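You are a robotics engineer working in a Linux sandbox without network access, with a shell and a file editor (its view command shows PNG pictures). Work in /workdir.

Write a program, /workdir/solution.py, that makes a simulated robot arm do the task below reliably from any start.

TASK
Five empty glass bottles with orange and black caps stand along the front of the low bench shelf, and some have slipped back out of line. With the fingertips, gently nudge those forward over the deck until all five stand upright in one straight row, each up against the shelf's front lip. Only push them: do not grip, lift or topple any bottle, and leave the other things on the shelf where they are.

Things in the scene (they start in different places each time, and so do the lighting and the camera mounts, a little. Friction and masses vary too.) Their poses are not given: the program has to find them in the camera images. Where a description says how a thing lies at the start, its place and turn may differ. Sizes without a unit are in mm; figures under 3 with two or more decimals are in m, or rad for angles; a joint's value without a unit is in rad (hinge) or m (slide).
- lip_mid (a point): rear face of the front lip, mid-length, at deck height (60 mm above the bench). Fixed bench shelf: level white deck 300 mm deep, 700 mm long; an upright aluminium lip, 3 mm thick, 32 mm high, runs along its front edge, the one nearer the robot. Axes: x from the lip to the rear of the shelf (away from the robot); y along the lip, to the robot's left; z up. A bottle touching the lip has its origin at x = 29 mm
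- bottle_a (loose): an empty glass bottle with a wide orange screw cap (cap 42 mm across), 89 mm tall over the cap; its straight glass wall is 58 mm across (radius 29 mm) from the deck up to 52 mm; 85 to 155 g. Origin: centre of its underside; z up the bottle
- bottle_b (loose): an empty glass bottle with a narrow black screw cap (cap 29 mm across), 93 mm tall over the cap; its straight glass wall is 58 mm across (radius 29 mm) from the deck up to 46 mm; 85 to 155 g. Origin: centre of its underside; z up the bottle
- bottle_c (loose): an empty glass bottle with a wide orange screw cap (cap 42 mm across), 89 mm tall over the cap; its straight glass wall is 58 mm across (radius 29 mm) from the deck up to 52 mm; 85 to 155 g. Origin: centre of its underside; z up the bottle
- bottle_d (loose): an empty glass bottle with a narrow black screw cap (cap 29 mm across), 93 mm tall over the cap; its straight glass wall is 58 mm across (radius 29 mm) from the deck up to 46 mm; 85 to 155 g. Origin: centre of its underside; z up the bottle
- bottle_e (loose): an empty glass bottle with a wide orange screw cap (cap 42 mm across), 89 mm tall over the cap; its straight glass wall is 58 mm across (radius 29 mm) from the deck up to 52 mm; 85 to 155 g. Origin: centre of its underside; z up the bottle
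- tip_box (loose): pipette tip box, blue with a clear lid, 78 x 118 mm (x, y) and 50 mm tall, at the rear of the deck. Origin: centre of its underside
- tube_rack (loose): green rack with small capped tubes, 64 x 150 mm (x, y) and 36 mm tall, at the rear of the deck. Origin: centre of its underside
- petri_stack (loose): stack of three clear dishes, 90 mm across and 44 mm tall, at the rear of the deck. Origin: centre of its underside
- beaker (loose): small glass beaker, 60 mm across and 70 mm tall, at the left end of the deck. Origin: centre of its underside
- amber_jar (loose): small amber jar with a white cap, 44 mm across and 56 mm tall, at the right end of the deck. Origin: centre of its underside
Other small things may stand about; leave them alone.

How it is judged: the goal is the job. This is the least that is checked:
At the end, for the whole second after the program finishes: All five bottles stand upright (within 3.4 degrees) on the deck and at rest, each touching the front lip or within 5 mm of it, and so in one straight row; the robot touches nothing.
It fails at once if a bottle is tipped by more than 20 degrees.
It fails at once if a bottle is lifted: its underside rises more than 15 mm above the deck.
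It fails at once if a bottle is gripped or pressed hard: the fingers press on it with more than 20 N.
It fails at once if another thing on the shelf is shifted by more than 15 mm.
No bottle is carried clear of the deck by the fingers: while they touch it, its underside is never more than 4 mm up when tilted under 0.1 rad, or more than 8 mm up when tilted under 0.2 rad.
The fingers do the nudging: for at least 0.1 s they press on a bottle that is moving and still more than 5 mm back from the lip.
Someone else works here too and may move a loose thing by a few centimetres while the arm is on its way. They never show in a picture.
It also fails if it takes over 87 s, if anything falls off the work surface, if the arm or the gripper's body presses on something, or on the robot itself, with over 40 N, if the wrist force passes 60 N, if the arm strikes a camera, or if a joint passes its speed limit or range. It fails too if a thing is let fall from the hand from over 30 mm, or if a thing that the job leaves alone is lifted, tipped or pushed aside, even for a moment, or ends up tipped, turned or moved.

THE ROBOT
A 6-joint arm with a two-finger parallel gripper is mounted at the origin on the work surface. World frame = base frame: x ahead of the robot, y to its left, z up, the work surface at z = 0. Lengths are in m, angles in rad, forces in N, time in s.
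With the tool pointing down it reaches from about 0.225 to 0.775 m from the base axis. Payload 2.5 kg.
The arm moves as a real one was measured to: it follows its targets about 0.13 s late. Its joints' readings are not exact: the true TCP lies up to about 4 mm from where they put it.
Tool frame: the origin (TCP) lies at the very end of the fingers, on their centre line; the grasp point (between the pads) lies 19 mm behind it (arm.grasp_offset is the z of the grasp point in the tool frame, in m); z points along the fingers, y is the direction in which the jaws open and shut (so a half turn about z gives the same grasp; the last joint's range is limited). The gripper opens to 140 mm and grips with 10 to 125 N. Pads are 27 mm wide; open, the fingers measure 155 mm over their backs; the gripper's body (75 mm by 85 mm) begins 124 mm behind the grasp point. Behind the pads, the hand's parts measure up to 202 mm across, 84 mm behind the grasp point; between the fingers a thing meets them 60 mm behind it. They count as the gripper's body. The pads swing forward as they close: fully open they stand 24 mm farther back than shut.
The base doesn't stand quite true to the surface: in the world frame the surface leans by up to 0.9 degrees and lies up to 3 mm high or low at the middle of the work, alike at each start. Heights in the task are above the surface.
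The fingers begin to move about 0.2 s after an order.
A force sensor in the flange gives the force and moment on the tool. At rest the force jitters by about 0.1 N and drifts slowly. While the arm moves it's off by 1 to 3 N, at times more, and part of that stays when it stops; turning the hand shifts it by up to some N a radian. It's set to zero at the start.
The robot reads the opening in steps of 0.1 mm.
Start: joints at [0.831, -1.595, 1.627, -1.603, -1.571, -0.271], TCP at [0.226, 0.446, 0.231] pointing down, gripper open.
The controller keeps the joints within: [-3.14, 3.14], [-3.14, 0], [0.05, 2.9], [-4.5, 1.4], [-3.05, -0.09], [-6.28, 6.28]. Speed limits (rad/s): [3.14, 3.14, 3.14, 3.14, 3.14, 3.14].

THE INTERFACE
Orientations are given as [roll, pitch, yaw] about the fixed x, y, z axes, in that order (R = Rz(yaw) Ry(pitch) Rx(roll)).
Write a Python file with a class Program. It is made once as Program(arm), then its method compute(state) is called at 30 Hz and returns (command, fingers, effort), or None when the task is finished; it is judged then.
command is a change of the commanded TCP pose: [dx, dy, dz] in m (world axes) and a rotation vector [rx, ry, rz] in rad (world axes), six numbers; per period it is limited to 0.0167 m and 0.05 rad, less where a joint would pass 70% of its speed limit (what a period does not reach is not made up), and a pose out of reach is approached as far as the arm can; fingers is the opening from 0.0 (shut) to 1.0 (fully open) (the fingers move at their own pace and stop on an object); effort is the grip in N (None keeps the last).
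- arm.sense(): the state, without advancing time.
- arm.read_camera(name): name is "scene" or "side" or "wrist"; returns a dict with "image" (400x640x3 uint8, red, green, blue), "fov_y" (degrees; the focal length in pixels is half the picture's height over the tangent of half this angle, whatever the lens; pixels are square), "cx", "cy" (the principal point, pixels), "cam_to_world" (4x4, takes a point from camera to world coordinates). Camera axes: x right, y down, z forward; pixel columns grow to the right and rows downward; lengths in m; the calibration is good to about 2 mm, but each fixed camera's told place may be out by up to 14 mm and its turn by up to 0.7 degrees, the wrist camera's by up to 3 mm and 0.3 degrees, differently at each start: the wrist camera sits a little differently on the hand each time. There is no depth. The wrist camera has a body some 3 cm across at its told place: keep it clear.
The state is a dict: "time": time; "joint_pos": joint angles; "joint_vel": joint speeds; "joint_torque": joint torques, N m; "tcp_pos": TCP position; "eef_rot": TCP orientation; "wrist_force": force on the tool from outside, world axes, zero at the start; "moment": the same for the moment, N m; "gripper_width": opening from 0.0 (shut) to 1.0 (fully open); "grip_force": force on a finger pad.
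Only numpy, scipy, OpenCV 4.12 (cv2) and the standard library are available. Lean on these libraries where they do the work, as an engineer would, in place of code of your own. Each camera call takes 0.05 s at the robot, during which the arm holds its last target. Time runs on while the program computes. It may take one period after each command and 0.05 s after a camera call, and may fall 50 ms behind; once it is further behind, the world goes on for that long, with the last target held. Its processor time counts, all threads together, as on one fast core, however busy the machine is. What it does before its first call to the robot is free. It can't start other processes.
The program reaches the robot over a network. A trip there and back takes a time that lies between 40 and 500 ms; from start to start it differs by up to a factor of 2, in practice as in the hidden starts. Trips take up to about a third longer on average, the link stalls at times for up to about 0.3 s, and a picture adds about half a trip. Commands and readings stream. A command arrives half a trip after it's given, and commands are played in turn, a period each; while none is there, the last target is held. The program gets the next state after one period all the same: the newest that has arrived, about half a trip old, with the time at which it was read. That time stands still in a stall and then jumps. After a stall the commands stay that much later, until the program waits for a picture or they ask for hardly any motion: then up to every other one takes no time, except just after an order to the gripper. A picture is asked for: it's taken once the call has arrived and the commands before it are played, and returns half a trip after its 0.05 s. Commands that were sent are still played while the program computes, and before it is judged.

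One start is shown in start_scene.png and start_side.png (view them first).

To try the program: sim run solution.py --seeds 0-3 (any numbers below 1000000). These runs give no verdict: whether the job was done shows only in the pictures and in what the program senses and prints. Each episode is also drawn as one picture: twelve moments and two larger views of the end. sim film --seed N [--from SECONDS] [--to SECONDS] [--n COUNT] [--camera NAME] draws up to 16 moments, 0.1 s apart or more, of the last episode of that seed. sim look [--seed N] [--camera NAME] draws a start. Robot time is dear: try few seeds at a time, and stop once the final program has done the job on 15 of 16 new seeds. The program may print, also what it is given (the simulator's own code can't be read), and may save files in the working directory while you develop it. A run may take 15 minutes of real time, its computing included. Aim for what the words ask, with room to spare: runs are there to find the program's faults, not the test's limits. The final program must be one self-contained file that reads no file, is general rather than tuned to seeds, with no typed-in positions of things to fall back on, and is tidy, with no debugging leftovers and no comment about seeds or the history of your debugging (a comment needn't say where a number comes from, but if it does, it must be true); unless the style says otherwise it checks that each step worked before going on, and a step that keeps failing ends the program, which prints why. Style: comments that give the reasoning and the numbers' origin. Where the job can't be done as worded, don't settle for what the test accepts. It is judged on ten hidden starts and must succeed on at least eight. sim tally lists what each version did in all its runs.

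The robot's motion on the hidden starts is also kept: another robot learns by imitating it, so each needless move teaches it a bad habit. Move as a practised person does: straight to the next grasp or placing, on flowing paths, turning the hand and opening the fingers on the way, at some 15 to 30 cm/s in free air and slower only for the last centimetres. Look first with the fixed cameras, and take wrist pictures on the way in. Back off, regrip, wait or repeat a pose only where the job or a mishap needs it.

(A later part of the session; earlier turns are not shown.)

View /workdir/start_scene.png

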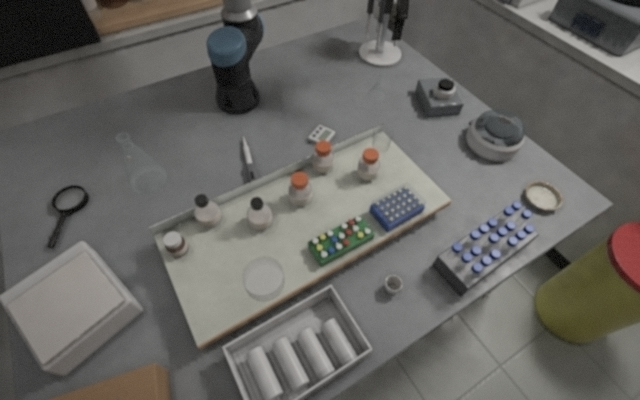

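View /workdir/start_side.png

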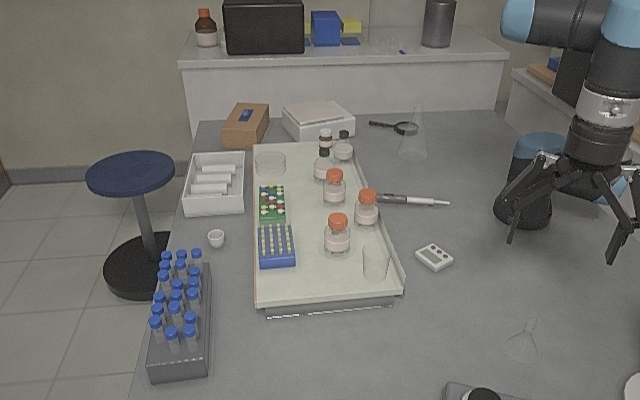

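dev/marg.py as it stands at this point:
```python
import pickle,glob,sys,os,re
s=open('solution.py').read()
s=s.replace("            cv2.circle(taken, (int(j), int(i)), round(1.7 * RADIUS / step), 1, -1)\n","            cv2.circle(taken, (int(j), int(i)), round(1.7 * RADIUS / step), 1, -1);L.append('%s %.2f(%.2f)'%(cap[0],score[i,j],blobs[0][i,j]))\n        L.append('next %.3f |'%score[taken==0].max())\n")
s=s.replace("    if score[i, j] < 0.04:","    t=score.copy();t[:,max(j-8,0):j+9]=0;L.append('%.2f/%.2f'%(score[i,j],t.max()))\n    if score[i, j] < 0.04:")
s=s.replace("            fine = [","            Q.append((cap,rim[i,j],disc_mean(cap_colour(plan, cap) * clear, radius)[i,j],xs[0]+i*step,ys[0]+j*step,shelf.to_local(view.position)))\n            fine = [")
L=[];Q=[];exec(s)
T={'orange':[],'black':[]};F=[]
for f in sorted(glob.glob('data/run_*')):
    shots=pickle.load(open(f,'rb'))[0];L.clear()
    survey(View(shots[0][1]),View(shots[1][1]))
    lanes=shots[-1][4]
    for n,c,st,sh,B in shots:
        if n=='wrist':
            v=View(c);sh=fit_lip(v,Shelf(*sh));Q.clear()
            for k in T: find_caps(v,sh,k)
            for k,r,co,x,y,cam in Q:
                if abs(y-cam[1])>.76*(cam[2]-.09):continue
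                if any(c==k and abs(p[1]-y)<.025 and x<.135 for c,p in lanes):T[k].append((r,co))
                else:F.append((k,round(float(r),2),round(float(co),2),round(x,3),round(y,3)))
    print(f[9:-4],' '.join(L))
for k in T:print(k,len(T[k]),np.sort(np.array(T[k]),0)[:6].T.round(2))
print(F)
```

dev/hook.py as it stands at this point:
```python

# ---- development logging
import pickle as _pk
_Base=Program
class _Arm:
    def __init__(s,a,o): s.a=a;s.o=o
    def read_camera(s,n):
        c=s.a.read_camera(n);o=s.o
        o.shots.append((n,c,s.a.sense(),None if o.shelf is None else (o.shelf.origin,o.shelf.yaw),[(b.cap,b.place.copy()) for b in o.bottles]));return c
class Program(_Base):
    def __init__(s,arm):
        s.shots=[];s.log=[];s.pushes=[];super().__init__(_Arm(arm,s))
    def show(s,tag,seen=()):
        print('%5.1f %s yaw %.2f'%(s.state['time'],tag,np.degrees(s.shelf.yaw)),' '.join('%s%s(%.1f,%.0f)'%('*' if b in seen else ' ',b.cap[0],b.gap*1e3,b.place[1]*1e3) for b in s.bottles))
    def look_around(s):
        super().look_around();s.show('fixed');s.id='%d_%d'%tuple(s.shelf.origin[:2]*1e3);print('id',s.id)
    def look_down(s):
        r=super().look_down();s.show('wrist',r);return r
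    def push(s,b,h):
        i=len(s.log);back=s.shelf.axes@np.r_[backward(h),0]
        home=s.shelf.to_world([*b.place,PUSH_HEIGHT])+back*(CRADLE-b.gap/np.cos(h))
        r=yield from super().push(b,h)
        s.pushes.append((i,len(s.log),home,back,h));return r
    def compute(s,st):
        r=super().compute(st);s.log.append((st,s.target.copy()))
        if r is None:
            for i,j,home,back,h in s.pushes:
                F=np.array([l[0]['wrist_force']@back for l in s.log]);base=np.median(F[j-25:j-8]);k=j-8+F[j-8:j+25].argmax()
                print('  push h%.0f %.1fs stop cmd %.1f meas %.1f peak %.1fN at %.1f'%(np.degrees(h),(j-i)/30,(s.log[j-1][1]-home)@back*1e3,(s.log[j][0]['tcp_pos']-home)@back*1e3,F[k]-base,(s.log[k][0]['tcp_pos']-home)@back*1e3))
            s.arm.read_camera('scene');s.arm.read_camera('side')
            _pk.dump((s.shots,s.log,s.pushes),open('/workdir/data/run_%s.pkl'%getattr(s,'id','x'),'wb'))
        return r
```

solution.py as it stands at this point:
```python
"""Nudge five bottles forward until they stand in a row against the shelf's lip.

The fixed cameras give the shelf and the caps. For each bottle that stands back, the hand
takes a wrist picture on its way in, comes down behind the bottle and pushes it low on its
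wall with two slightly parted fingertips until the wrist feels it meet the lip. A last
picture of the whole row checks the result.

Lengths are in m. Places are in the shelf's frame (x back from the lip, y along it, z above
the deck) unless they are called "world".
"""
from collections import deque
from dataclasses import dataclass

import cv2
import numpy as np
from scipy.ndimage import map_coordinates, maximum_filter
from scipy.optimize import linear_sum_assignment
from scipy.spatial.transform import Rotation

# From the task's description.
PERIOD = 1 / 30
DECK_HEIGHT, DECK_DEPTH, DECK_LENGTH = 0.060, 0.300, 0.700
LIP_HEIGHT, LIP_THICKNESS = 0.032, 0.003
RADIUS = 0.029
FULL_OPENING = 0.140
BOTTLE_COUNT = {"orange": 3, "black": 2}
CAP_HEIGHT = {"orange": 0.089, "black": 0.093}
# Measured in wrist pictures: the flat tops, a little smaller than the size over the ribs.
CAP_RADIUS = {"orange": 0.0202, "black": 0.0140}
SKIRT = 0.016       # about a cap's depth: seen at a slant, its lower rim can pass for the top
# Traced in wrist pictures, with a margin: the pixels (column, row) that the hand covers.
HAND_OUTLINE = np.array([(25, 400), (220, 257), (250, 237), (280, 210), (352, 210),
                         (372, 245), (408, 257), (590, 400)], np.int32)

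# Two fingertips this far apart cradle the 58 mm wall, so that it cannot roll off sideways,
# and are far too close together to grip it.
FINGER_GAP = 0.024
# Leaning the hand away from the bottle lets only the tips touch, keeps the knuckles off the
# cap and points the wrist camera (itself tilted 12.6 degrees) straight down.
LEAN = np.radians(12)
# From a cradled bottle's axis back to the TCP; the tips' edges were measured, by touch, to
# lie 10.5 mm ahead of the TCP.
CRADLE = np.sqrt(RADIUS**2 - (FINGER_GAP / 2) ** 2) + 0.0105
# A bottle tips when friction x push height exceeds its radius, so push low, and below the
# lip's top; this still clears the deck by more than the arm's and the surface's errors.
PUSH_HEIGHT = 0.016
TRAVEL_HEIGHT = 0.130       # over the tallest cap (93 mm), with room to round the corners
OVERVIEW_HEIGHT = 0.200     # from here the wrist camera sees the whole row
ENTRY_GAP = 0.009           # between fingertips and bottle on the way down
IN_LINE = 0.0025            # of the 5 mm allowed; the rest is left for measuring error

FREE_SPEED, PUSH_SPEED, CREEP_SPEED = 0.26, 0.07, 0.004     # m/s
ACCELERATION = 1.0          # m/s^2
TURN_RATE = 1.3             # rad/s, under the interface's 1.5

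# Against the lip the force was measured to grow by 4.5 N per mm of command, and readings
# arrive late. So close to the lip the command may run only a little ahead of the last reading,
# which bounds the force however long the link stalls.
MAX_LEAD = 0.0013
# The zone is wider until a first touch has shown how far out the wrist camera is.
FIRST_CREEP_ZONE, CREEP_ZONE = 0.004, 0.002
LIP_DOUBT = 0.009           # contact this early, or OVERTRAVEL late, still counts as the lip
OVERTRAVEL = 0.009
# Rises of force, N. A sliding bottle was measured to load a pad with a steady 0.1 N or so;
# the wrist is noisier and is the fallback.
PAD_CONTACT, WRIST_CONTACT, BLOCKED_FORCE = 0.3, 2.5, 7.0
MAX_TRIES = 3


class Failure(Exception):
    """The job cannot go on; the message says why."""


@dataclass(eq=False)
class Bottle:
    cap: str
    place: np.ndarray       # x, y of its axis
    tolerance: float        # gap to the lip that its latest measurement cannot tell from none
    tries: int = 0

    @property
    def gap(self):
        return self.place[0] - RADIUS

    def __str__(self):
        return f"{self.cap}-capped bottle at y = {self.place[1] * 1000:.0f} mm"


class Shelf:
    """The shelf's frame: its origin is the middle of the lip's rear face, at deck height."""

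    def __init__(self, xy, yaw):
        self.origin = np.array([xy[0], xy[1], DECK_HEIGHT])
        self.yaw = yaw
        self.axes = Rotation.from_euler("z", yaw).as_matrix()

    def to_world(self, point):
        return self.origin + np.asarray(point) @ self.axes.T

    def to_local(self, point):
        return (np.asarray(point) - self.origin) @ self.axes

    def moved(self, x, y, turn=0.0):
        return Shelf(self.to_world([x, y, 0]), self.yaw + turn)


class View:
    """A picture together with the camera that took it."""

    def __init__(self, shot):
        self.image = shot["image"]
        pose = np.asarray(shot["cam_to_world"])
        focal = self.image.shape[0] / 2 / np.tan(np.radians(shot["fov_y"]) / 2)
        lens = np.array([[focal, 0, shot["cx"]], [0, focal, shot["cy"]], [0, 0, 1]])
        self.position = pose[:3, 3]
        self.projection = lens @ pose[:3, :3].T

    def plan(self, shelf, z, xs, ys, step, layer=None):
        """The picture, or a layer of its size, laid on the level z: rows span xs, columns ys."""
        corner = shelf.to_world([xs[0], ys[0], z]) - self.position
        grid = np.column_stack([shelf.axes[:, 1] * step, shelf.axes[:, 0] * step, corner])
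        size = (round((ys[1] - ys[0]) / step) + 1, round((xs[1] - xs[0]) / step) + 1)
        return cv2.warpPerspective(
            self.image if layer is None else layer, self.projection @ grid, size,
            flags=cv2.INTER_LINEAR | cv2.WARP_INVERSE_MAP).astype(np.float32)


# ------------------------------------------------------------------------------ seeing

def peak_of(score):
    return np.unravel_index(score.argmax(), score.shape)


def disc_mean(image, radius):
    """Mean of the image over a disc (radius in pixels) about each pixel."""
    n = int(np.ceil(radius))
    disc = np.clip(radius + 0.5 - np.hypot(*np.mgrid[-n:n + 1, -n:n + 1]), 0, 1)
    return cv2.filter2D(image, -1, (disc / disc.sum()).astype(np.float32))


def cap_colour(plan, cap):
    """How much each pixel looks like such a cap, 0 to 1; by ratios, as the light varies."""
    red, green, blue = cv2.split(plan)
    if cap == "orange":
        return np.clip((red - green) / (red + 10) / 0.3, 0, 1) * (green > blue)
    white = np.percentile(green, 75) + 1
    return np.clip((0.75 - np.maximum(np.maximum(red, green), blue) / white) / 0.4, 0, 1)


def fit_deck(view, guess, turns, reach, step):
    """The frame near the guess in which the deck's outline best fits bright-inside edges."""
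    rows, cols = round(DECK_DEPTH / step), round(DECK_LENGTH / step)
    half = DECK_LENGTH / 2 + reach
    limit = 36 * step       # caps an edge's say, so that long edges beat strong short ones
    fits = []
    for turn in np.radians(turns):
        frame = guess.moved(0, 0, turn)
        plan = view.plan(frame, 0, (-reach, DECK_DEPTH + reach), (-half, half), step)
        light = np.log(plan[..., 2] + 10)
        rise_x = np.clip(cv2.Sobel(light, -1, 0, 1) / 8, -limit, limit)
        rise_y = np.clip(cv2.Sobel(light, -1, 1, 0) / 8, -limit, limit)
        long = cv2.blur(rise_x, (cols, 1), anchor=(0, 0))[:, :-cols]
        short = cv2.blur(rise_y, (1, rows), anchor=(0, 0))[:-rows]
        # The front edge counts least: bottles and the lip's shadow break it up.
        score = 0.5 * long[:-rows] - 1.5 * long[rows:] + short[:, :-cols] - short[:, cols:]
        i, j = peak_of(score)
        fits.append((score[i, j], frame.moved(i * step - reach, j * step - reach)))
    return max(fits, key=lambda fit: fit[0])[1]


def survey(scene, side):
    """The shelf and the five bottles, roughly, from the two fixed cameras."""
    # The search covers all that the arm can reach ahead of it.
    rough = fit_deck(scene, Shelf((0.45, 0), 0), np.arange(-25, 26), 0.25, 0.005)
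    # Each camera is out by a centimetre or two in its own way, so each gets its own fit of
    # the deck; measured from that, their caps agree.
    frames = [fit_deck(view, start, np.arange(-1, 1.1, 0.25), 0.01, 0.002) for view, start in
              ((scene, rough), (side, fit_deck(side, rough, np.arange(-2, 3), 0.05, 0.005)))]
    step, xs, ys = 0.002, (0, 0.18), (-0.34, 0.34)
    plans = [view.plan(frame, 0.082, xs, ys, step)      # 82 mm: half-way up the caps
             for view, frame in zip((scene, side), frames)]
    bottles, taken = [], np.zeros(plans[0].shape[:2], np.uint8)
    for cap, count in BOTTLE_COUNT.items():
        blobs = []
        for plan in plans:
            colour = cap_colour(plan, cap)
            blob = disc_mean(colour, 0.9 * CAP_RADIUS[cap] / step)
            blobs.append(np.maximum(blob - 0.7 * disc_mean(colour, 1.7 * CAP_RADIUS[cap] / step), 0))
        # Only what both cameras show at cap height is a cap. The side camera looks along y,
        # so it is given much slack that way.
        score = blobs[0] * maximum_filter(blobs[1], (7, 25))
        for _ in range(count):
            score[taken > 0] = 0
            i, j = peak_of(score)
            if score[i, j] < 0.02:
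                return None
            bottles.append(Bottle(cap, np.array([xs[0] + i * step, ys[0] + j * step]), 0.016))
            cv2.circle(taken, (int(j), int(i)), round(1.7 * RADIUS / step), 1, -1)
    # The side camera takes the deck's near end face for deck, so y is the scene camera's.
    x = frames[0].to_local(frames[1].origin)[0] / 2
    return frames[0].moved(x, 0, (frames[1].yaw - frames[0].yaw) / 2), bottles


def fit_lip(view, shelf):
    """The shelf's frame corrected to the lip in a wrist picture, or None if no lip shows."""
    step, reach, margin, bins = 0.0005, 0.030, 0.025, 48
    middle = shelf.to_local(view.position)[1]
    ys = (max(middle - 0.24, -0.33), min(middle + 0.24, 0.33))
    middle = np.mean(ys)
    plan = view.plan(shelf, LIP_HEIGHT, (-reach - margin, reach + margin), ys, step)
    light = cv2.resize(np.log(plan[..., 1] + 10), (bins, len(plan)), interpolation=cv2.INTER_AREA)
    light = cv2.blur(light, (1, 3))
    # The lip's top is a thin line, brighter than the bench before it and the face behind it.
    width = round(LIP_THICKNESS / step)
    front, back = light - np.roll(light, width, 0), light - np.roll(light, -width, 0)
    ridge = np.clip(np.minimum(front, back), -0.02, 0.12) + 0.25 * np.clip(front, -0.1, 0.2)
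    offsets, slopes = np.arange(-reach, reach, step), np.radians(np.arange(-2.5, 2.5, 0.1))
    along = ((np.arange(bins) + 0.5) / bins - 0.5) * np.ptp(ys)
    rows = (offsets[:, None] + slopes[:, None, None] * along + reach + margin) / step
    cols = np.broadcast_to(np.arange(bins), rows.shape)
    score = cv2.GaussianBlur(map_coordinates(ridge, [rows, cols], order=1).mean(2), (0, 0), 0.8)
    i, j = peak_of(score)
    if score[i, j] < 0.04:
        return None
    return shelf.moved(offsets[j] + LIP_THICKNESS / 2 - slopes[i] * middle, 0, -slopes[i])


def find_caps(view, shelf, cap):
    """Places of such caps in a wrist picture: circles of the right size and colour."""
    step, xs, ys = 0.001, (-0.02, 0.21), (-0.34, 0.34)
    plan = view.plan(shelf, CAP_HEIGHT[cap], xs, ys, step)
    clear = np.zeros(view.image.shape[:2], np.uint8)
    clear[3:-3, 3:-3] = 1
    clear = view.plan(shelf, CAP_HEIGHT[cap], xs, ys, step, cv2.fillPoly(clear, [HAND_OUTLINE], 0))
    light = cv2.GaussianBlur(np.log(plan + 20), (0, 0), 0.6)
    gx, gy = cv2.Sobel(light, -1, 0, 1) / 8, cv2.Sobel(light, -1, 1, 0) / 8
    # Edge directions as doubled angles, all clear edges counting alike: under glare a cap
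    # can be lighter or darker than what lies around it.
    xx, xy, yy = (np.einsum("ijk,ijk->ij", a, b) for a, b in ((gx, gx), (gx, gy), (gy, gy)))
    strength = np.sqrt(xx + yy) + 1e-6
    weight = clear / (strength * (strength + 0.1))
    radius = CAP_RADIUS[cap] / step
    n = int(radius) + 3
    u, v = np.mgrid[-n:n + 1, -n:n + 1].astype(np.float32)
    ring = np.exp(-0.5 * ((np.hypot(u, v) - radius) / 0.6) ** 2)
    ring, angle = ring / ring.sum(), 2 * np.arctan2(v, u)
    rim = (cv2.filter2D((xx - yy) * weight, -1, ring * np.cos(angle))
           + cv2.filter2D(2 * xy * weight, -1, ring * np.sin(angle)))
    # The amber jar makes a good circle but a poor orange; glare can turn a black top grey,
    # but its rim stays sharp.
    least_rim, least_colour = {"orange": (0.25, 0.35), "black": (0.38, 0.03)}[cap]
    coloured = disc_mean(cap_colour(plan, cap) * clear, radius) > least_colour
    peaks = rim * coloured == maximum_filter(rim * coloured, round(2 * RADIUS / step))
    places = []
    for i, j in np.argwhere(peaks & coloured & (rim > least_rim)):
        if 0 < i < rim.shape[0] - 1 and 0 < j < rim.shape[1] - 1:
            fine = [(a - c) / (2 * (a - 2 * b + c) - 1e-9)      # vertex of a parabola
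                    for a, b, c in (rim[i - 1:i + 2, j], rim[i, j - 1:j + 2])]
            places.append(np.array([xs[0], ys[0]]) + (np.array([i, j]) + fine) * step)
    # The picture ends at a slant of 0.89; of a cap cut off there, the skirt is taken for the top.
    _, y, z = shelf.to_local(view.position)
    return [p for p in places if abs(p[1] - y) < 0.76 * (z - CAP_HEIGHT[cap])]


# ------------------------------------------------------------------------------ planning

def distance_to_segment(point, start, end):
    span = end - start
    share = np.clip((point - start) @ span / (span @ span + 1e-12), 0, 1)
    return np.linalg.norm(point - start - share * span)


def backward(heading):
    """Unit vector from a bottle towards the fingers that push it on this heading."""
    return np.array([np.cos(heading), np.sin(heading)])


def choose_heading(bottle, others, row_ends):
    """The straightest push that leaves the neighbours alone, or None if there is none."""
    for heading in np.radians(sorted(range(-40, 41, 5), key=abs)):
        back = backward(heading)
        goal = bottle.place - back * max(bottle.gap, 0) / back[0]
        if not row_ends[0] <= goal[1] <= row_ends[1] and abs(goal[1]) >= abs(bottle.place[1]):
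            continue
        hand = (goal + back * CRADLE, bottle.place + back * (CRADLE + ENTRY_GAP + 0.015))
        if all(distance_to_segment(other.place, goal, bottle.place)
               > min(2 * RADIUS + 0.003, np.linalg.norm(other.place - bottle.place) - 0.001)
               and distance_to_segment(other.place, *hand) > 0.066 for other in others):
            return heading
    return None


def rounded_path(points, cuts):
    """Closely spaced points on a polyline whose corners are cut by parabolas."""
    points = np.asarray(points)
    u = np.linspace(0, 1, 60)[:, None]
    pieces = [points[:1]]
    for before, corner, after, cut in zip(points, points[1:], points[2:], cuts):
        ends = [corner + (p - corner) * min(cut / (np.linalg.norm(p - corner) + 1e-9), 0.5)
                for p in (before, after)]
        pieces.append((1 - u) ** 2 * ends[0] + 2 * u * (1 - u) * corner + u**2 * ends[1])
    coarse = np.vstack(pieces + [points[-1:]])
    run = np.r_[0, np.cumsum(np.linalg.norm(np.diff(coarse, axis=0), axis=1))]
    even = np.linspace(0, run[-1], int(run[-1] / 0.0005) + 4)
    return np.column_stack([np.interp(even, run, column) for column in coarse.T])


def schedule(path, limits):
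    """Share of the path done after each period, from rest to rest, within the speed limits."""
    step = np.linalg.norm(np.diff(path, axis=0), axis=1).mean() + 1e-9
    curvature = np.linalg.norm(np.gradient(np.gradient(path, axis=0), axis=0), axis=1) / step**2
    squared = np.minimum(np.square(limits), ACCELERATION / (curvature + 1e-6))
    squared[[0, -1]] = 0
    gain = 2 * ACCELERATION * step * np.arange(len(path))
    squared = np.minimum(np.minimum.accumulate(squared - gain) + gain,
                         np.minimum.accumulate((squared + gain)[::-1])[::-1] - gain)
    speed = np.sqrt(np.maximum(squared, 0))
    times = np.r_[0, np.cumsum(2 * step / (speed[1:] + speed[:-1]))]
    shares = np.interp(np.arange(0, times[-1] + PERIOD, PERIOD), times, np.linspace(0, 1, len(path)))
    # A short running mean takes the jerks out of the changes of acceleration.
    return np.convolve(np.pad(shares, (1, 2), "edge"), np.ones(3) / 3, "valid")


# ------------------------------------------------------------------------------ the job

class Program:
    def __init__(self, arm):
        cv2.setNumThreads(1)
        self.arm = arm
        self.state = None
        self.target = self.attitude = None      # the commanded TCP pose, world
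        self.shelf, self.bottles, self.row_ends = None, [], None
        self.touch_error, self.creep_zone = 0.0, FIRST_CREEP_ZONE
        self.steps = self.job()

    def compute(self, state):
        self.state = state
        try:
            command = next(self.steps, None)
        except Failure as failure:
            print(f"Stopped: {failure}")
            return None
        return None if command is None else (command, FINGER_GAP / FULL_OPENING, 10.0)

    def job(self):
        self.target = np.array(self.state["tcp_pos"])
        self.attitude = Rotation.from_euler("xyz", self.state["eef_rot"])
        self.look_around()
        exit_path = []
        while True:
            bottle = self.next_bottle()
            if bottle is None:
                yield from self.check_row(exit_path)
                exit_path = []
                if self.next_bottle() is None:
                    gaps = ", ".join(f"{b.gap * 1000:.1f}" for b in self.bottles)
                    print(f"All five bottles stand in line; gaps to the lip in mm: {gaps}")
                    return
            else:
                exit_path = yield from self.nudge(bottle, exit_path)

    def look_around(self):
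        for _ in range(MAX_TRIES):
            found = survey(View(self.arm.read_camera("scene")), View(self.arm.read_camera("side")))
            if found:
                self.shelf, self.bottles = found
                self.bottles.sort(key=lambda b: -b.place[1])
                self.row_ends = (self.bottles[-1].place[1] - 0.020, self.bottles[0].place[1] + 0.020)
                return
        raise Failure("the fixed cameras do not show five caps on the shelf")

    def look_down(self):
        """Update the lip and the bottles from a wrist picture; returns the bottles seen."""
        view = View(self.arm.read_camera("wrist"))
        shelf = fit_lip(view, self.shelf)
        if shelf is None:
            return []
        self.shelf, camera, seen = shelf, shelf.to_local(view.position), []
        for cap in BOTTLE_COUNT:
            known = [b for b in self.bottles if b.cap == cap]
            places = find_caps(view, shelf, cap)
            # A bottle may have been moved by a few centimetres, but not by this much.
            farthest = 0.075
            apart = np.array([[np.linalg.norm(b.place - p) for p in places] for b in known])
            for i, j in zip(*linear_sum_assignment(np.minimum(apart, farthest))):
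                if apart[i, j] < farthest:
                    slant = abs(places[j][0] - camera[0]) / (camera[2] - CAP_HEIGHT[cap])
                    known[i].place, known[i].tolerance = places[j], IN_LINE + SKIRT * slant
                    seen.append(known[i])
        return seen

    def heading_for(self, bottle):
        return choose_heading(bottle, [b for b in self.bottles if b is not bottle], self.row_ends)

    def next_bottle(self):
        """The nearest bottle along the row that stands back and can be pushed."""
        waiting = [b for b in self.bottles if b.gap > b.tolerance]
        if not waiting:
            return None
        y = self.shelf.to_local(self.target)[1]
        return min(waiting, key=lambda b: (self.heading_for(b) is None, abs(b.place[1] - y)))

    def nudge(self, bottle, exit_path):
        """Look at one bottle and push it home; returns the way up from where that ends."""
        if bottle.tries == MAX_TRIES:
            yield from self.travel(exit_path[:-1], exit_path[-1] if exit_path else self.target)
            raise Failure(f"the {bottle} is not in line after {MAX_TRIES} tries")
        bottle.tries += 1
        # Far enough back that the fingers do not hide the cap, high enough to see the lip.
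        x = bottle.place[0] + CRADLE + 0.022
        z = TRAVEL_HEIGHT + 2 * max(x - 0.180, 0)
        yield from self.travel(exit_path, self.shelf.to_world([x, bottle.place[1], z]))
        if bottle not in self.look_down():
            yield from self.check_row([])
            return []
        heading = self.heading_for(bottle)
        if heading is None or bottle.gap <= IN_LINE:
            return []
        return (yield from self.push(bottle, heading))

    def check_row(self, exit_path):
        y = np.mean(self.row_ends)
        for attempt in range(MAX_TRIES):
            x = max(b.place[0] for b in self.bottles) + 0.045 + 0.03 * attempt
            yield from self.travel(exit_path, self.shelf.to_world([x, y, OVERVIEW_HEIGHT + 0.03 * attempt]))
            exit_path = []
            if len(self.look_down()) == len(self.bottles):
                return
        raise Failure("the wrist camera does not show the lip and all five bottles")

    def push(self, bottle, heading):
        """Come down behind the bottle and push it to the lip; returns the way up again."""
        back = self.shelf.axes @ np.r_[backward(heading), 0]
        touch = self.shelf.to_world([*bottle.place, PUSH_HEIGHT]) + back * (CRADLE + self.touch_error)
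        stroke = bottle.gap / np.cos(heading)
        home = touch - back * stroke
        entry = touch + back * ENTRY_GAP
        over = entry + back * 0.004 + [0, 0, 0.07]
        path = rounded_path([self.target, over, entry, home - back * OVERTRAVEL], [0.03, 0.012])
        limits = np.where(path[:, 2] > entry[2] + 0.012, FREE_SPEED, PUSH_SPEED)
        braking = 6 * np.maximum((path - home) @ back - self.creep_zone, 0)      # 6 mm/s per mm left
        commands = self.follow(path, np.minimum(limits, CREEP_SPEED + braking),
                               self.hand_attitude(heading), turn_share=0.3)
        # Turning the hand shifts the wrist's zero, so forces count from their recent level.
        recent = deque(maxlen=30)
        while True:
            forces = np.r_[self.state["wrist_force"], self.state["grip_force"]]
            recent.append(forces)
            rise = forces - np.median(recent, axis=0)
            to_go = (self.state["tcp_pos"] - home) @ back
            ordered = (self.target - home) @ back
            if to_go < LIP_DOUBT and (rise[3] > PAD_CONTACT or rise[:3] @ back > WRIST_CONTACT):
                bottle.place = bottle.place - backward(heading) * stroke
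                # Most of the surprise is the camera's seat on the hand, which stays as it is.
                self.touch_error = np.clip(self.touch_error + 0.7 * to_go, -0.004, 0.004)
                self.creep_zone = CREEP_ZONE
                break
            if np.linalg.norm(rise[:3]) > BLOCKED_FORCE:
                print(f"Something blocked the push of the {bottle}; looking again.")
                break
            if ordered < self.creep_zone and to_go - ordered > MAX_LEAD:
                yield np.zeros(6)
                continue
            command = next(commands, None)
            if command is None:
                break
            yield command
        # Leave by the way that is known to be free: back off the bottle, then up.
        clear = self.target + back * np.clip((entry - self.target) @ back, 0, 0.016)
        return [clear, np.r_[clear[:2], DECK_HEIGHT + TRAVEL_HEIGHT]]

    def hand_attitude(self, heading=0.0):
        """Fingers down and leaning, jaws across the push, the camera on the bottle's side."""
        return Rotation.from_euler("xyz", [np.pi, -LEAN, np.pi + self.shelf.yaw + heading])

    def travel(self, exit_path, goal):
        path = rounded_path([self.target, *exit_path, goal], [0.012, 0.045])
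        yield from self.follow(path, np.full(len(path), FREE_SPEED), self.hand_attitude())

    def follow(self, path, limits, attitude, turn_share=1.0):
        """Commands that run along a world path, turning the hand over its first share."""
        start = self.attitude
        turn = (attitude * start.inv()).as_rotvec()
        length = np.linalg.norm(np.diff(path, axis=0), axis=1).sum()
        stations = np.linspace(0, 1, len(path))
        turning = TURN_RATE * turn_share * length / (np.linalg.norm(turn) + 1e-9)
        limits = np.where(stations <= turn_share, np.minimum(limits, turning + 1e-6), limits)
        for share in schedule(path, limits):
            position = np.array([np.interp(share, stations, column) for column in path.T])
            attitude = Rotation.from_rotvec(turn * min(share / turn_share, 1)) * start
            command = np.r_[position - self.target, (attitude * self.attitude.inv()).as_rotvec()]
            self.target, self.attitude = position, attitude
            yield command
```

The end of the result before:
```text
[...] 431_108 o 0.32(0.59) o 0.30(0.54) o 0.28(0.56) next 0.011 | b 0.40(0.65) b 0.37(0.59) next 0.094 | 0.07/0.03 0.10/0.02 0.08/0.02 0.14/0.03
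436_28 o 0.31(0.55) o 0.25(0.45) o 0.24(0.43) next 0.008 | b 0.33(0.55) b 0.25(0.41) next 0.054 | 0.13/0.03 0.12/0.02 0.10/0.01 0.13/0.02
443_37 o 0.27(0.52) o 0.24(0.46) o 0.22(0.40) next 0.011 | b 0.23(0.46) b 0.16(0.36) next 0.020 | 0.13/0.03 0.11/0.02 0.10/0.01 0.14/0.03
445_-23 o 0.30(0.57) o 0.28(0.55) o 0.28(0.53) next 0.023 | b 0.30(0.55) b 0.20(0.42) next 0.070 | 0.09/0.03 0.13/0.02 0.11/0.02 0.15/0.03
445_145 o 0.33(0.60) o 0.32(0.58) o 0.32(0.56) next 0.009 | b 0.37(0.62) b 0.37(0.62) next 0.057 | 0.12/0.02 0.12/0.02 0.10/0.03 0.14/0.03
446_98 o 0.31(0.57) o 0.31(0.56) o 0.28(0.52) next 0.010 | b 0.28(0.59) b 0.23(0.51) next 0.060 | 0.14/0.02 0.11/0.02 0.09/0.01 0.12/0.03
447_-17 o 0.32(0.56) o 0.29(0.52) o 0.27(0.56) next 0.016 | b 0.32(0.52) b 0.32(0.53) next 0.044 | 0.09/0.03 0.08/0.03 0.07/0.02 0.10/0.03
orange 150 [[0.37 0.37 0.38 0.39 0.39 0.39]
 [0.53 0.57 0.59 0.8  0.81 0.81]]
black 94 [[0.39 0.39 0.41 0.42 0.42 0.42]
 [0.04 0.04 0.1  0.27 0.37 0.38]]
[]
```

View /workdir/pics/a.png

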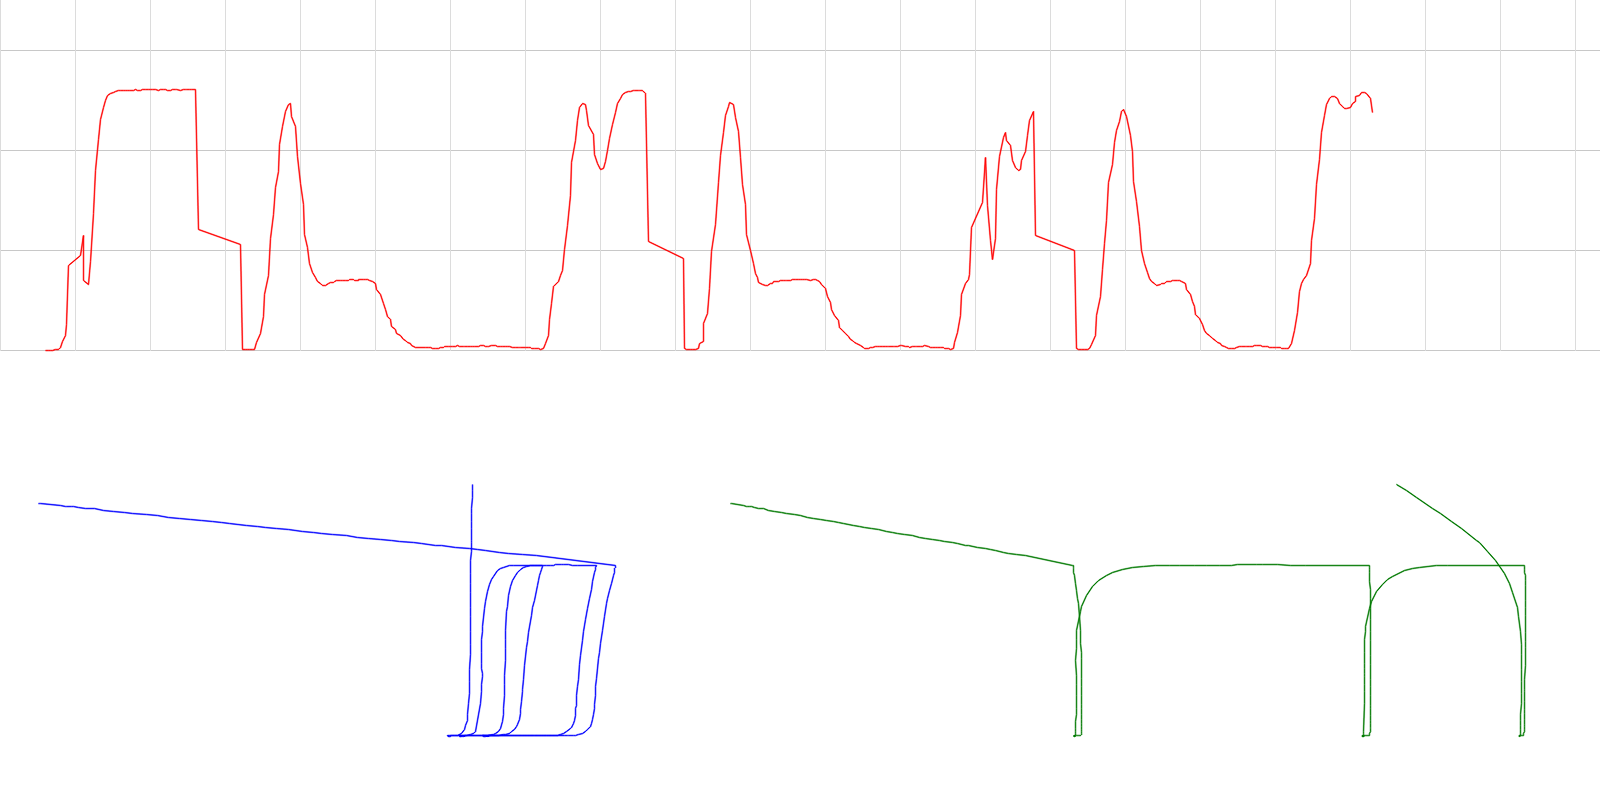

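```bash
cd /workdir; python3 - <<'E'
s=open('solution.py').read()
def rep(a,b):
    global s
    assert s.count(a)==1,a
    s=s.replace(a,b)
a=s.index("    # The amber jar makes");b=s.index("        if 0 < i < rim.shape")
s=s[:a]+'''    # The amber jar makes a good circle but a poor orange; glare can turn a black top grey,
    # but its rim stays sharp. The bars lie between what caps and other things were seen to score.
    colour_weight, bar = {"orange": (0.6, 0.65), "black": (0.2, 0.44)}[cap]
    score = rim + colour_weight * disc_mean(cap_colour(plan, cap) * clear, radius)
    peaks = score == maximum_filter(score, round(2 * RADIUS / step))
    places = []
    for i, j in np.argwhere(peaks & (score > bar)):
'''+s[b:]
rep("if 0 < i < rim.shape[0] - 1 and 0 < j < rim.shape[1] - 1:","if 0 < i < score.shape[0] - 1 and 0 < j < score.shape[1] - 1:")
rep("(rim[i - 1:i + 2, j], rim[i, j - 1:j + 2])","(score[i - 1:i + 2, j], score[i, j - 1:j + 2])")
open('solution.py','w').write(s)
E
cat > dev/marg.py <<'E'
import pickle,glob,sys,os,re
s=open('solution.py').read()
s=s.replace("            cv2.circle(taken, (int(j), int(i)), round(1.7 * RADIUS / step), 1, -1)\n","            cv2.circle(taken, (int(j), int(i)), round(1.7 * RADIUS / step), 1, -1);L.append('%.2f'%score[i,j])\n        score[taken>0]=0;i,j=peak_of(score);L.append('next %.3f (%.0f %.0f)|'%(score[i,j],1e3*(xs[0]+i*step),1e3*(ys[0]+j*step)))\n")
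s=s.replace("(score > bar)","(score > bar-.12)")
s=s.replace("            fine = [","            Q.append((cap,score[i,j]-bar,xs[0]+i*step,ys[0]+j*step,shelf.to_local(view.position)))\n            fine = [")
L=[];Q=[];exec(s)
T={(k,w):[] for k in BOTTLE_COUNT for w in('target','over','other')};F={'orange':[],'black':[]};miss=0
for f in sorted(glob.glob('data/run_*')):
    shots=pickle.load(open(f,'rb'))[0];L.clear()
    survey(View(shots[0][1]),View(shots[1][1]))
    lanes=shots[-1][4]
    for n,c,st,sh,B in shots:
        if n=='wrist':
            v=View(c);sh=fit_lip(v,Shelf(*sh));Q.clear()
            for k in F: find_caps(v,sh,k)
            for k,r,x,y,cam in Q:
                if abs(y-cam[1])>.76*(cam[2]-.09):continue
                if any(c==k and abs(p[1]-y)<.025 and (x<.04 or any(abs(q[0]-x)<.012 and abs(q[1]-y)<.03 for _,q in B)) for c,p in lanes):T[k,'over' if cam[2]>.4 else 'target' if abs(y-cam[1])<.04 else 'other'].append(r)
                else:F[k].append((round(float(r),2),round(x,3),round(y,3)))
    print(f[9:-4],' '.join(L))
for k in T:print(k,len(T[k]),np.sort(T[k])[:6].round(2))
for k in F:print(k,sorted(F[k])[::-1][:8])
E
python3 dev/marg.py
```

```text
416_105 0.30 0.30 0.28 next 0.029 (92 152)| 0.29 0.19 next 0.029 (60 -42)|
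416_120 0.29 0.28 0.26 next 0.003 (84 50)| 0.33 0.28 next 0.083 (134 276)|
417_98 0.32 0.31 0.31 next 0.004 (82 -168)| 0.37 0.31 next 0.074 (82 332)|
422_-3 0.31 0.28 0.26 next 0.010 (122 -42)| 0.30 0.20 next 0.063 (20 -174)|
427_64 0.31 0.30 0.30 next 0.019 (76 66)| 0.36 0.31 next 0.118 (0 -58)|
428_-22 0.33 0.31 0.31 next 0.002 (34 -138)| 0.41 0.40 next 0.066 (70 -164)|
428_-24 0.32 0.26 0.20 next 0.016 (68 -56)| 0.30 0.17 next 0.060 (106 -220)|
428_17 0.31 0.31 0.31 next 0.014 (72 -60)| 0.39 0.33 next 0.142 (0 50)|
431_-24 0.31 0.29 0.27 next 0.011 (44 -158)| 0.31 0.13 next 0.046 (98 -212)|
431_108 0.32 0.30 0.28 next 0.011 (20 -150)| 0.40 0.37 next 0.094 (130 -320)|
436_28 0.31 0.25 0.24 next 0.008 (128 -316)| 0.33 0.25 next 0.054 (54 -270)|
443_37 0.27 0.24 0.22 next 0.011 (88 66)| 0.23 0.16 next 0.020 (60 -162)|
445_-23 0.30 0.28 0.28 next 0.023 (84 60)| 0.30 0.20 next 0.070 (52 -160)|
445_145 0.33 0.32 0.32 next 0.009 (80 -224)| 0.37 0.37 next 0.057 (96 -234)|
446_98 0.31 0.31 0.28 next 0.010 (108 48)| 0.28 0.23 next 0.060 (60 -178)|
447_-17 0.32 0.29 0.27 next 0.016 (20 -140)| 0.32 0.32 next 0.044 (24 176)|
('orange', 'target') 29 [0.4  0.42 0.42 0.42 0.42 0.43]
('orange', 'over') 48 [0.21 0.31 0.32 0.33 0.33 0.34]
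('orange', 'other') 73 [0.26 0.33 0.33 0.33 0.35 0.35]
('black', 'target') 21 [-0.09  0.32  0.34  0.36  0.38  0.39]
('black', 'over') 34 [-0.09 -0.07  0.05  0.12  0.12  0.12]
('black', 'other') 46 [-0.12 -0.1   0.01  0.04  0.07  0.07]
orange []
black [(-0.01, np.float64(0.201), np.float64(0.097)), (-0.02, np.float64(0.092), np.float64(-0.278)), (-0.02, np.float64(0.074), np.float64(-0.232)), (-0.02, np.float64(0.011), np.float64(-0.136)), (-0.03, np.float64(0.09), np.float64(-0.245)), (-0.03, np.float64(0.002), np.float64(-0.108)), (-0.04, np.float64(0.063), np.float64(-0.278)), (-0.05, np.float64(0.071), np.float64(-0.261))]
```

```bash
cd /workdir; python3 - <<'E'
s=open('solution.py').read()
def rep(a,b):
    global s
    assert s.count(a)==1,a
    s=s.replace(a,b)
rep('"black": (0.2, 0.44)','"black": (0.2, 0.45)')
rep('''np.zeros(plans[0].shape[:2], np.uint8)
''','''np.zeros(plans[0].shape[:2], np.uint8)
    taken[:round(RADIUS / 2 / step)] = 1        # only the lip's shadow lies this far forward
''')
rep('''            blobs.append(np.maximum(blob - 0.7 * disc_mean(colour, 1.7 * CAP_RADIUS[cap] / step), 0))
''','''            around = disc_mean(colour, 1.7 * CAP_RADIUS[cap] / step)
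            blobs.append(np.maximum(blob - 0.7 * around, 0))
''')
rep('''            if score[i, j] < 0.02:
''','''            if score[i, j] < 0.02:      # caps were seen to score 0.13 and more
''')
rep('''            bottles.append(Bottle(cap, np.array([xs[0] + i * step, ys[0] + j * step]), 0.016))
''','''            bottles.append(Bottle(cap, np.array([xs[0] + i * step, ys[0] + j * step])))
''')
rep("    tolerance: float        # gap to the lip that its latest measurement cannot tell from none\n","    tolerance: float = ROUGHLY_IN_LINE      # the gap its latest sighting cannot tell from none\n")
rep("    if score[i, j] < 0.04:\n","    if score[i, j] < 0.04:      # the lip was seen to score 0.07 and more\n")
rep("\nFREE_SPEED, PUSH","ROUGHLY_IN_LINE = 0.016     # the fixed cameras were seen to misjudge a gap by up to 9 mm\n\nFREE_SPEED, PUSH")
rep("0.26, 0.07, 0.004 ","0.26, 0.07, 0.005 ");rep("MAX_LEAD = 0.0013","MAX_LEAD = 0.0016\nMAX_WAIT = 1.5              # s; five times the longest stall")
rep('''    for heading in np.radians(sorted(range(-40, 41, 5), key=abs)):
        back = backward(heading)
        goal = bottle.place - back * max(bottle.gap, 0) / back[0]
        if not row_ends[0] <= goal[1] <= row_ends[1] and abs(goal[1]) >= abs(bottle.place[1]):
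            continue
        hand = (goal + back * CRADLE, bottle.place + back * (CRADLE + ENTRY_GAP + 0.015))
        if all(distance_to_segment(other.place, goal, bottle.place)
               > min(2 * RADIUS + 0.003, np.linalg.norm(other.place - bottle.place) - 0.001)
               and distance_to_segment(other.place, *hand) > 0.066 for other in others):
            return heading
    return None
''','''    for heading in np.radians(sorted(range(-40, 41, 5), key=abs)):
        back = backward(heading)
        goal = bottle.place - back * max(bottle.gap, 0) / back[0]
        # The beaker and the jar stand beyond the row's ends, so a bottle that has been moved
        # out there is pushed back inwards.
        if not row_ends[0] <= goal[1] <= row_ends[1] and abs(goal[1]) >= abs(bottle.place[1]):
            continue
        hand = (goal + back * CRADLE, bottle.place + back * (CRADLE + ENTRY_GAP + 0.015))
        # Pass the others with 3 mm to spare, or at least come no nearer to them than now.
        if all(distance_to_segment(other.place, goal, bottle.place)
               > min(2 * RADIUS + 0.003, np.linalg.norm(other.place - bottle.place) - 0.001)
               and distance_to_segment(other.place, *hand) > HAND_ROOM for other in others):
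            return heading
    return None
''')
rep("IN_LINE = 0.0025","HAND_ROOM = 0.066           # TCP to another bottle's axis: about 40 mm of finger, 21 of cap\nIN_LINE = 0.0025")
s=s[:s.index("class Program:")]+'''class Program:
    def __init__(self, arm):
        cv2.setNumThreads(1)
        self.arm = arm
        self.state = None
        self.target = self.attitude = None      # the commanded TCP pose, world
        self.way_up = []                        # world points that lead out after a push
        self.shelf, self.bottles, self.row_ends = None, [], None
        self.seen_from_wrist = False
        self.touch_error, self.creep_zone = 0.0, FIRST_CREEP_ZONE
        self.commands = self.run()

    def compute(self, state):
        self.state = state
        command = next(self.commands, None)
        return None if command is None else (command, FINGER_GAP / FULL_OPENING, 10.0)

    def run(self):
        self.target = np.array(self.state["tcp_pos"])
        self.attitude = Rotation.from_euler("xyz", self.state["eef_rot"])
        try:
            self.look_around()
            while True:
                while bottle := self.next_bottle():
                    yield from self.nudge(bottle)
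                yield from self.look_over_row()
                if not self.next_bottle():
                    break
            gaps = ", ".join(f"{b.gap * 1000:.1f}" for b in self.bottles)
            print(f"All five bottles stand in line; measured gaps to the lip in mm: {gaps}")
        except Failure as failure:
            print(f"Stopped: {failure}.")
            if self.way_up:
                yield from self.travel(self.way_up.pop())

    def look_around(self):
        """Find the shelf and the bottles with the fixed cameras."""
        for _ in range(MAX_TRIES):
            found = survey(View(self.arm.read_camera("scene")), View(self.arm.read_camera("side")))
            if found:
                self.shelf, self.bottles = found
                self.bottles.sort(key=lambda b: -b.place[1])
                self.row_ends = np.array([self.bottles[-1].place[1] - 0.015,
                                          self.bottles[0].place[1] + 0.015])
                return
        raise Failure("the fixed cameras do not show five caps on the shelf")

    def look_down(self, whole_row=False):
        """Update the lip and the bottles from a wrist picture; returns the bottles seen."""
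        view = View(self.arm.read_camera("wrist"))
        shelf = fit_lip(view, self.shelf)
        if shelf is None:
            return []
        self.shelf, sightings = shelf, {}
        for cap, count in BOTTLE_COUNT.items():
            known = [b for b in self.bottles if b.cap == cap]
            places = find_caps(view, shelf, cap)
            # A bottle may have been moved by a few centimetres. A cap farther off is another
            # one, unless the picture holds them all.
            farthest = DECK_LENGTH if whole_row and len(places) == count else 0.075
            apart = np.array([[np.linalg.norm(b.place - p) for p in places] for b in known])
            for i, j in zip(*linear_sum_assignment(np.minimum(apart, farthest))):
                if apart[i, j] < farthest:
                    sightings[known[i]] = places[j]
        if sightings and not self.seen_from_wrist:
            # The fixed cameras' error along the lip is shared by the bottles not seen yet. The
            # 0 outvotes a single bottle that has been moved.
            shift = np.median([0] + [place[1] - b.place[1] for b, place in sightings.items()])
            for bottle in self.bottles:
                bottle.place[1] += shift
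            self.row_ends += shift
            self.seen_from_wrist = True
        x, _, z = shelf.to_local(view.position)
        for bottle, place in sightings.items():
            slant = abs(place[0] - x) / (z - CAP_HEIGHT[bottle.cap])
            bottle.place, bottle.tolerance = place, IN_LINE + SKIRT * slant
        return list(sightings)

    def look_over_row(self):
        """See all five bottles in one picture, from farther back and higher if one is hidden."""
        for extra in 0.03 * np.arange(MAX_TRIES):
            x = max(b.place[0] for b in self.bottles) + 0.045 + extra
            yield from self.travel(
                self.shelf.to_world([x, self.row_ends.mean(), OVERVIEW_HEIGHT + extra]))
            if len(self.look_down(whole_row=True)) == len(self.bottles):
                return
        raise Failure("the wrist camera does not show the lip and all five bottles")

    def heading_for(self, bottle):
        return choose_heading(bottle, [b for b in self.bottles if b is not bottle], self.row_ends)

    def next_bottle(self):
        """The nearest bottle along the row that stands back; hemmed-in ones come last."""
        y = self.shelf.to_local(self.target)[1]
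        return min((b for b in self.bottles if b.gap > b.tolerance), default=None,
                   key=lambda b: (self.heading_for(b) is None, abs(b.place[1] - y)))

    def nudge(self, bottle):
        """Go to one bottle, see where it stands now and push it home."""
        if bottle.tries == MAX_TRIES:
            why = "has no free way to the lip" if self.heading_for(bottle) is None else "stands back"
            raise Failure(f"after {MAX_TRIES} tries the {bottle} still {why}")
        bottle.tries += 1
        # Far enough back that the fingers do not hide the cap, high enough to see the lip.
        x = bottle.place[0] + CRADLE + 0.022
        z = TRAVEL_HEIGHT + 2 * max(x - 0.180, 0)
        yield from self.travel(self.shelf.to_world([x, bottle.place[1], z]))
        if bottle not in self.look_down():
            yield from self.look_over_row()
        elif bottle.gap > IN_LINE and (heading := self.heading_for(bottle)) is not None:
            yield from self.push(bottle, heading)

    def push(self, bottle, heading):
        """Come down behind the bottle and push until it is felt to meet the lip."""
        back = self.shelf.axes @ np.r_[backward(heading), 0]
        touch = self.shelf.to_world([*bottle.place, PUSH_HEIGHT]) + back * (CRADLE + self.touch_error)
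        stroke = bottle.gap / np.cos(heading)
        home = touch - back * stroke
        entry = touch + back * ENTRY_GAP
        over = entry + back * 0.004 + [0, 0, TRAVEL_HEIGHT - PUSH_HEIGHT - 0.030]
        path = rounded_path([self.target, over, entry, home - back * OVERTRAVEL], [0.03, 0.012])
        limits = np.where(path[:, 2] > entry[2] + 0.012, FREE_SPEED, PUSH_SPEED)
        braking = 6 * np.maximum((path - home) @ back - self.creep_zone, 0)     # mm/s per mm left
        commands = self.follow(path, np.minimum(limits, CREEP_SPEED + braking),
                               self.hand_attitude(heading), turn_share=0.25)
        # Turning the hand shifts the wrist's zero, so forces count from their recent level.
        recent, waited = deque(maxlen=30), 0.0
        while True:
            recent.append(np.r_[self.state["wrist_force"], self.state["grip_force"]])
            rises = (np.array(recent) - np.median(recent, axis=0))[-2:]     # two, to skip blips
            to_go = (self.state["tcp_pos"] - home) @ back
            ordered = (self.target - home) @ back
            pressing = (rises[:, 3] > PAD_CONTACT) | (rises[:, :3] @ back > WRIST_CONTACT)
            if to_go < LIP_DOUBT and pressing.all():
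                bottle.place = bottle.place - backward(heading) * stroke
                # Most of the surprise is the camera's seat on the hand, which stays as it is.
                self.touch_error = np.clip(self.touch_error + 0.7 * to_go, -0.004, 0.004)
                self.creep_zone = CREEP_ZONE
                break
            if np.linalg.norm(rises[-1, :3]) > BLOCKED_FORCE or waited > MAX_WAIT:
                print(f"The push of the {bottle} was held up; looking again.")
                break
            if ordered < self.creep_zone and to_go - ordered > MAX_LEAD:
                waited += PERIOD
                yield np.zeros(6)
            elif (command := next(commands, None)) is not None:
                waited = 0.0
                yield command
            else:
                print(f"The {bottle} was not felt to meet the lip; looking again.")
                break
        # Leave by the way that is known to be free: back off the bottle, then up.
        clear = self.target + back * np.clip((entry - self.target) @ back, 0, 0.016)
        self.way_up = [clear, np.r_[clear[:2], DECK_HEIGHT + TRAVEL_HEIGHT]]

    def hand_attitude(self, heading=0.0):
        """Fingers down and leaning, jaws across the push, the camera on the bottle's side."""
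        return Rotation.from_euler("xyz", [np.pi, -LEAN, np.pi + self.shelf.yaw + heading])

    def travel(self, goal):
        """One sweep to a world point above the bottles, first leaving the last push."""
        path = rounded_path([self.target, *self.way_up, goal], [0.012, 0.045])
        self.way_up = []
        yield from self.follow(path, np.full(len(path), FREE_SPEED), self.hand_attitude())

'''+s[s.index("    def follow(self"):]
open('solution.py','w').write(s)
h=open('dev/hook.py').read()
h=h.replace("def look_down(s):\n        r=super().look_down()","def look_down(s,**k):\n        r=super().look_down(**k)")
open('dev/hook.py','w').write(h)
E
cat > dev/fault.py <<'E'

_Logged=Program
class Program(_Logged):
    # Stale beliefs stand in for a moved bottle; one push is forced to slant and one stops short.
    n=0
    def look_around(s):
        super().look_around()
        s.bottles[0].place+=[-.035,.0] if s.bottles[0].gap>.055 else [.0,-.035]
        s.bottles[3].place+=[.03,.025]
        if s.bottles[2].cap=='black': s.bottles[2].place[0]=RADIUS
        s.show('FAULT')
    def push(s,b,h):
        s.n+=1
        if s.n==1: h=np.radians(15)
        if s.n==2:
            global OVERTRAVEL
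            keep=OVERTRAVEL;OVERTRAVEL=-.007;yield from super().push(b,h);OVERTRAVEL=keep;return
        yield from super().push(b,h)
E
cat solution.py dev/hook.py dev/fault.py > dev/faulty.py; sim run dev/faulty.py --seeds 2-4
```

```text
seed 2: ran (27.22 s, 0.8 s of it while the program computed)
  peaks (forces smoothed over 0.04 s; joint_speed as a share of its limit): {'wrist_N': 5.48, 'joint_speed': 0.57}
  printed:
      0.0 fixed yaw -5.13  b(67.0,214)  o(5.0,100)  b(57.0,0)  o(93.0,-106)  o(5.0,-214)
    id 431_108
      0.0 FAULT yaw -5.13  b(32.0,214)  o(5.0,100)  b(0.0,0)  o(123.0,-81)  o(5.0,-214)
      2.3 wrist yaw -5.73 *b(66.3,208) *o(-1.2,102)  b(0.0,0)  o(123.0,-81)  o(5.0,-214)
      8.9 wrist yaw -5.03  b(-0.0,191) *o(-0.2,100) *b(61.2,-7) *o(92.1,-109) *o(-0.2,-216)
    The orange-capped bottle at y = -109 mm was not felt to meet the lip; looking again.
     13.1 wrist yaw -5.03  b(-0.0,191) *o(0.2,100) *b(58.0,-4)  o(92.1,-109) *o(-0.0,-216)
     14.3 wrist yaw -5.03 *b(-0.7,189) *o(0.1,101) *b(58.6,-4) *o(6.8,-107) *o(0.5,-215)
     15.3 wrist yaw -5.03 *b(-0.7,189) *o(-0.3,100) *b(57.9,-5) *o(6.4,-107)  o(0.5,-215)
     19.6 wrist yaw -5.23 *b(-0.9,190) *o(0.1,102) *b(-1.0,-4) *o(6.4,-106) *o(0.4,-215)
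     20.9 wrist yaw -5.13  b(-0.9,190) *o(0.2,100) *b(-0.6,-7) *o(6.6,-109) *o(0.6,-217)
     24.8 wrist yaw -5.13 *b(-0.8,190) *o(-0.2,102) *b(-1.3,-4) *o(-0.6,-106) *o(-0.5,-215)
    All five bottles stand in line; measured gaps to the lip in mm: -0.8, -0.2, -1.3, -0.6, -0.5
      push h15 4.1s stop cmd -5.3 meas -3.9 peak 4.8N at -4.4
      push h0 2.5s stop cmd 4.3 meas 21.2 peak 1.1N at 11.4
      push h0 2.8s stop cmd -3.5 meas -2.0 peak 5.4N at -2.4
      push h0 2.2s stop cmd -2.7 meas -1.1 peak 5.3N at -1.6
seed 3: ran (23.01 s, 0.51 s of it while the program computed)
  peaks (forces smoothed over 0.04 s; joint_speed as a share of its limit): {'wrist_N': 5.97, 'joint_speed': 0.6}
  printed:
      0.0 fixed yaw 1.25  o(41.0,200)  o(5.0,88)  o(61.0,-2)  b(47.0,-102)  b(1.0,-196)
    id 428_17
      0.0 FAULT yaw 1.25  o(41.0,165)  o(5.0,88)  o(61.0,-2)  b(77.0,-77)  b(1.0,-196)
      2.6 wrist yaw 1.65 *o(35.6,212) *o(-0.5,97) *o(58.1,5)  b(77.0,-69)  b(1.0,-188)
      7.9 wrist yaw 1.65 *o(-2.0,201) *o(-0.9,97) *o(57.8,5) *b(47.9,-98)  b(1.0,-188)
    The orange-capped bottle at y = 5 mm was not felt to meet the lip; looking again.
     11.3 wrist yaw 1.75 *o(-1.1,201) *o(-0.2,97) *o(7.0,5) *b(48.4,-98) *b(-0.5,-193)
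     15.8 wrist yaw 2.05  o(-1.1,201) *o(0.5,97) *o(-1.1,4) *b(47.6,-99) *b(-1.7,-194)
     20.5 wrist yaw 1.75 *o(-1.5,202) *o(0.1,97) *o(-1.3,5) *b(-1.6,-98) *b(-0.9,-193)
    All five bottles stand in line; measured gaps to the lip in mm: -1.5, 0.1, -1.3, -1.6, -0.9
      push h15 3.1s stop cmd -1.1 meas 0.5 peak 6.0N at -0.0
      push h0 1.7s stop cmd 7.4 meas 21.8 peak 1.5N at 22.0
      push h0 2.7s stop cmd -1.3 meas 0.2 peak 5.4N at -0.3
      push h0 2.9s stop cmd -2.1 meas -0.6 peak 5.4N at -1.1
seed 4: ran (24.05 s, 0.51 s of it while the program computed)
  peaks (forces smoothed over 0.04 s; joint_speed as a share of its limit): {'wrist_N': 5.75, 'joint_speed': 0.57}
  printed:
      0.0 fixed yaw -5.25  o(73.0,206)  o(3.0,106)  b(57.0,10)  b(91.0,-92)  o(3.0,-198)
    id 416_105
      0.0 FAULT yaw -5.25  o(38.0,206)  o(3.0,106)  b(0.0,10)  b(121.0,-67)  o(3.0,-198)
      2.5 wrist yaw -5.05 *o(69.2,208) *o(1.2,109) *b(58.2,11)  b(121.0,-65)  o(3.0,-196)
      8.0 wrist yaw -5.05 *o(-0.8,187) *o(-0.1,107) *b(57.9,10) *b(92.3,-91)  o(3.0,-196)
    The black-capped bottle at y = 10 mm was not felt to meet the lip; looking again.
     11.3 wrist yaw -4.85 *o(0.1,187) *o(1.1,106) *b(8.0,9) *b(92.5,-91) *o(0.2,-193)
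     15.9 wrist yaw -4.85  o(0.1,187) *o(0.7,105) *b(-0.7,7) *b(92.1,-92) *o(-0.7,-195)
     21.5 wrist yaw -5.15 *o(-0.4,188) *o(0.1,107) *b(-0.3,9) *b(-0.2,-91) *o(0.6,-193)
    All five bottles stand in line; measured gaps to the lip in mm: -0.4, 0.1, -0.3, -0.2, 0.6
      push h15 3.3s stop cmd 0.3 meas 2.0 peak 5.4N at 1.4
      push h0 1.7s stop cmd 8.4 meas 25.5 peak 0.5N at 23.6
      push h0 2.7s stop cmd -0.1 meas 1.4 peak 5.6N at 1.0
      push h0 3.8s stop cmd -1.7 meas -0.0 peak 6.2N at -0.6
seed 2 drawn, picture: /workdir/pics/film_27_2.png
seed 3 drawn, picture: /workdir/pics/film_27_3.png
seed 4 drawn, picture: /workdir/pics/film_27_4.png
3 run
```

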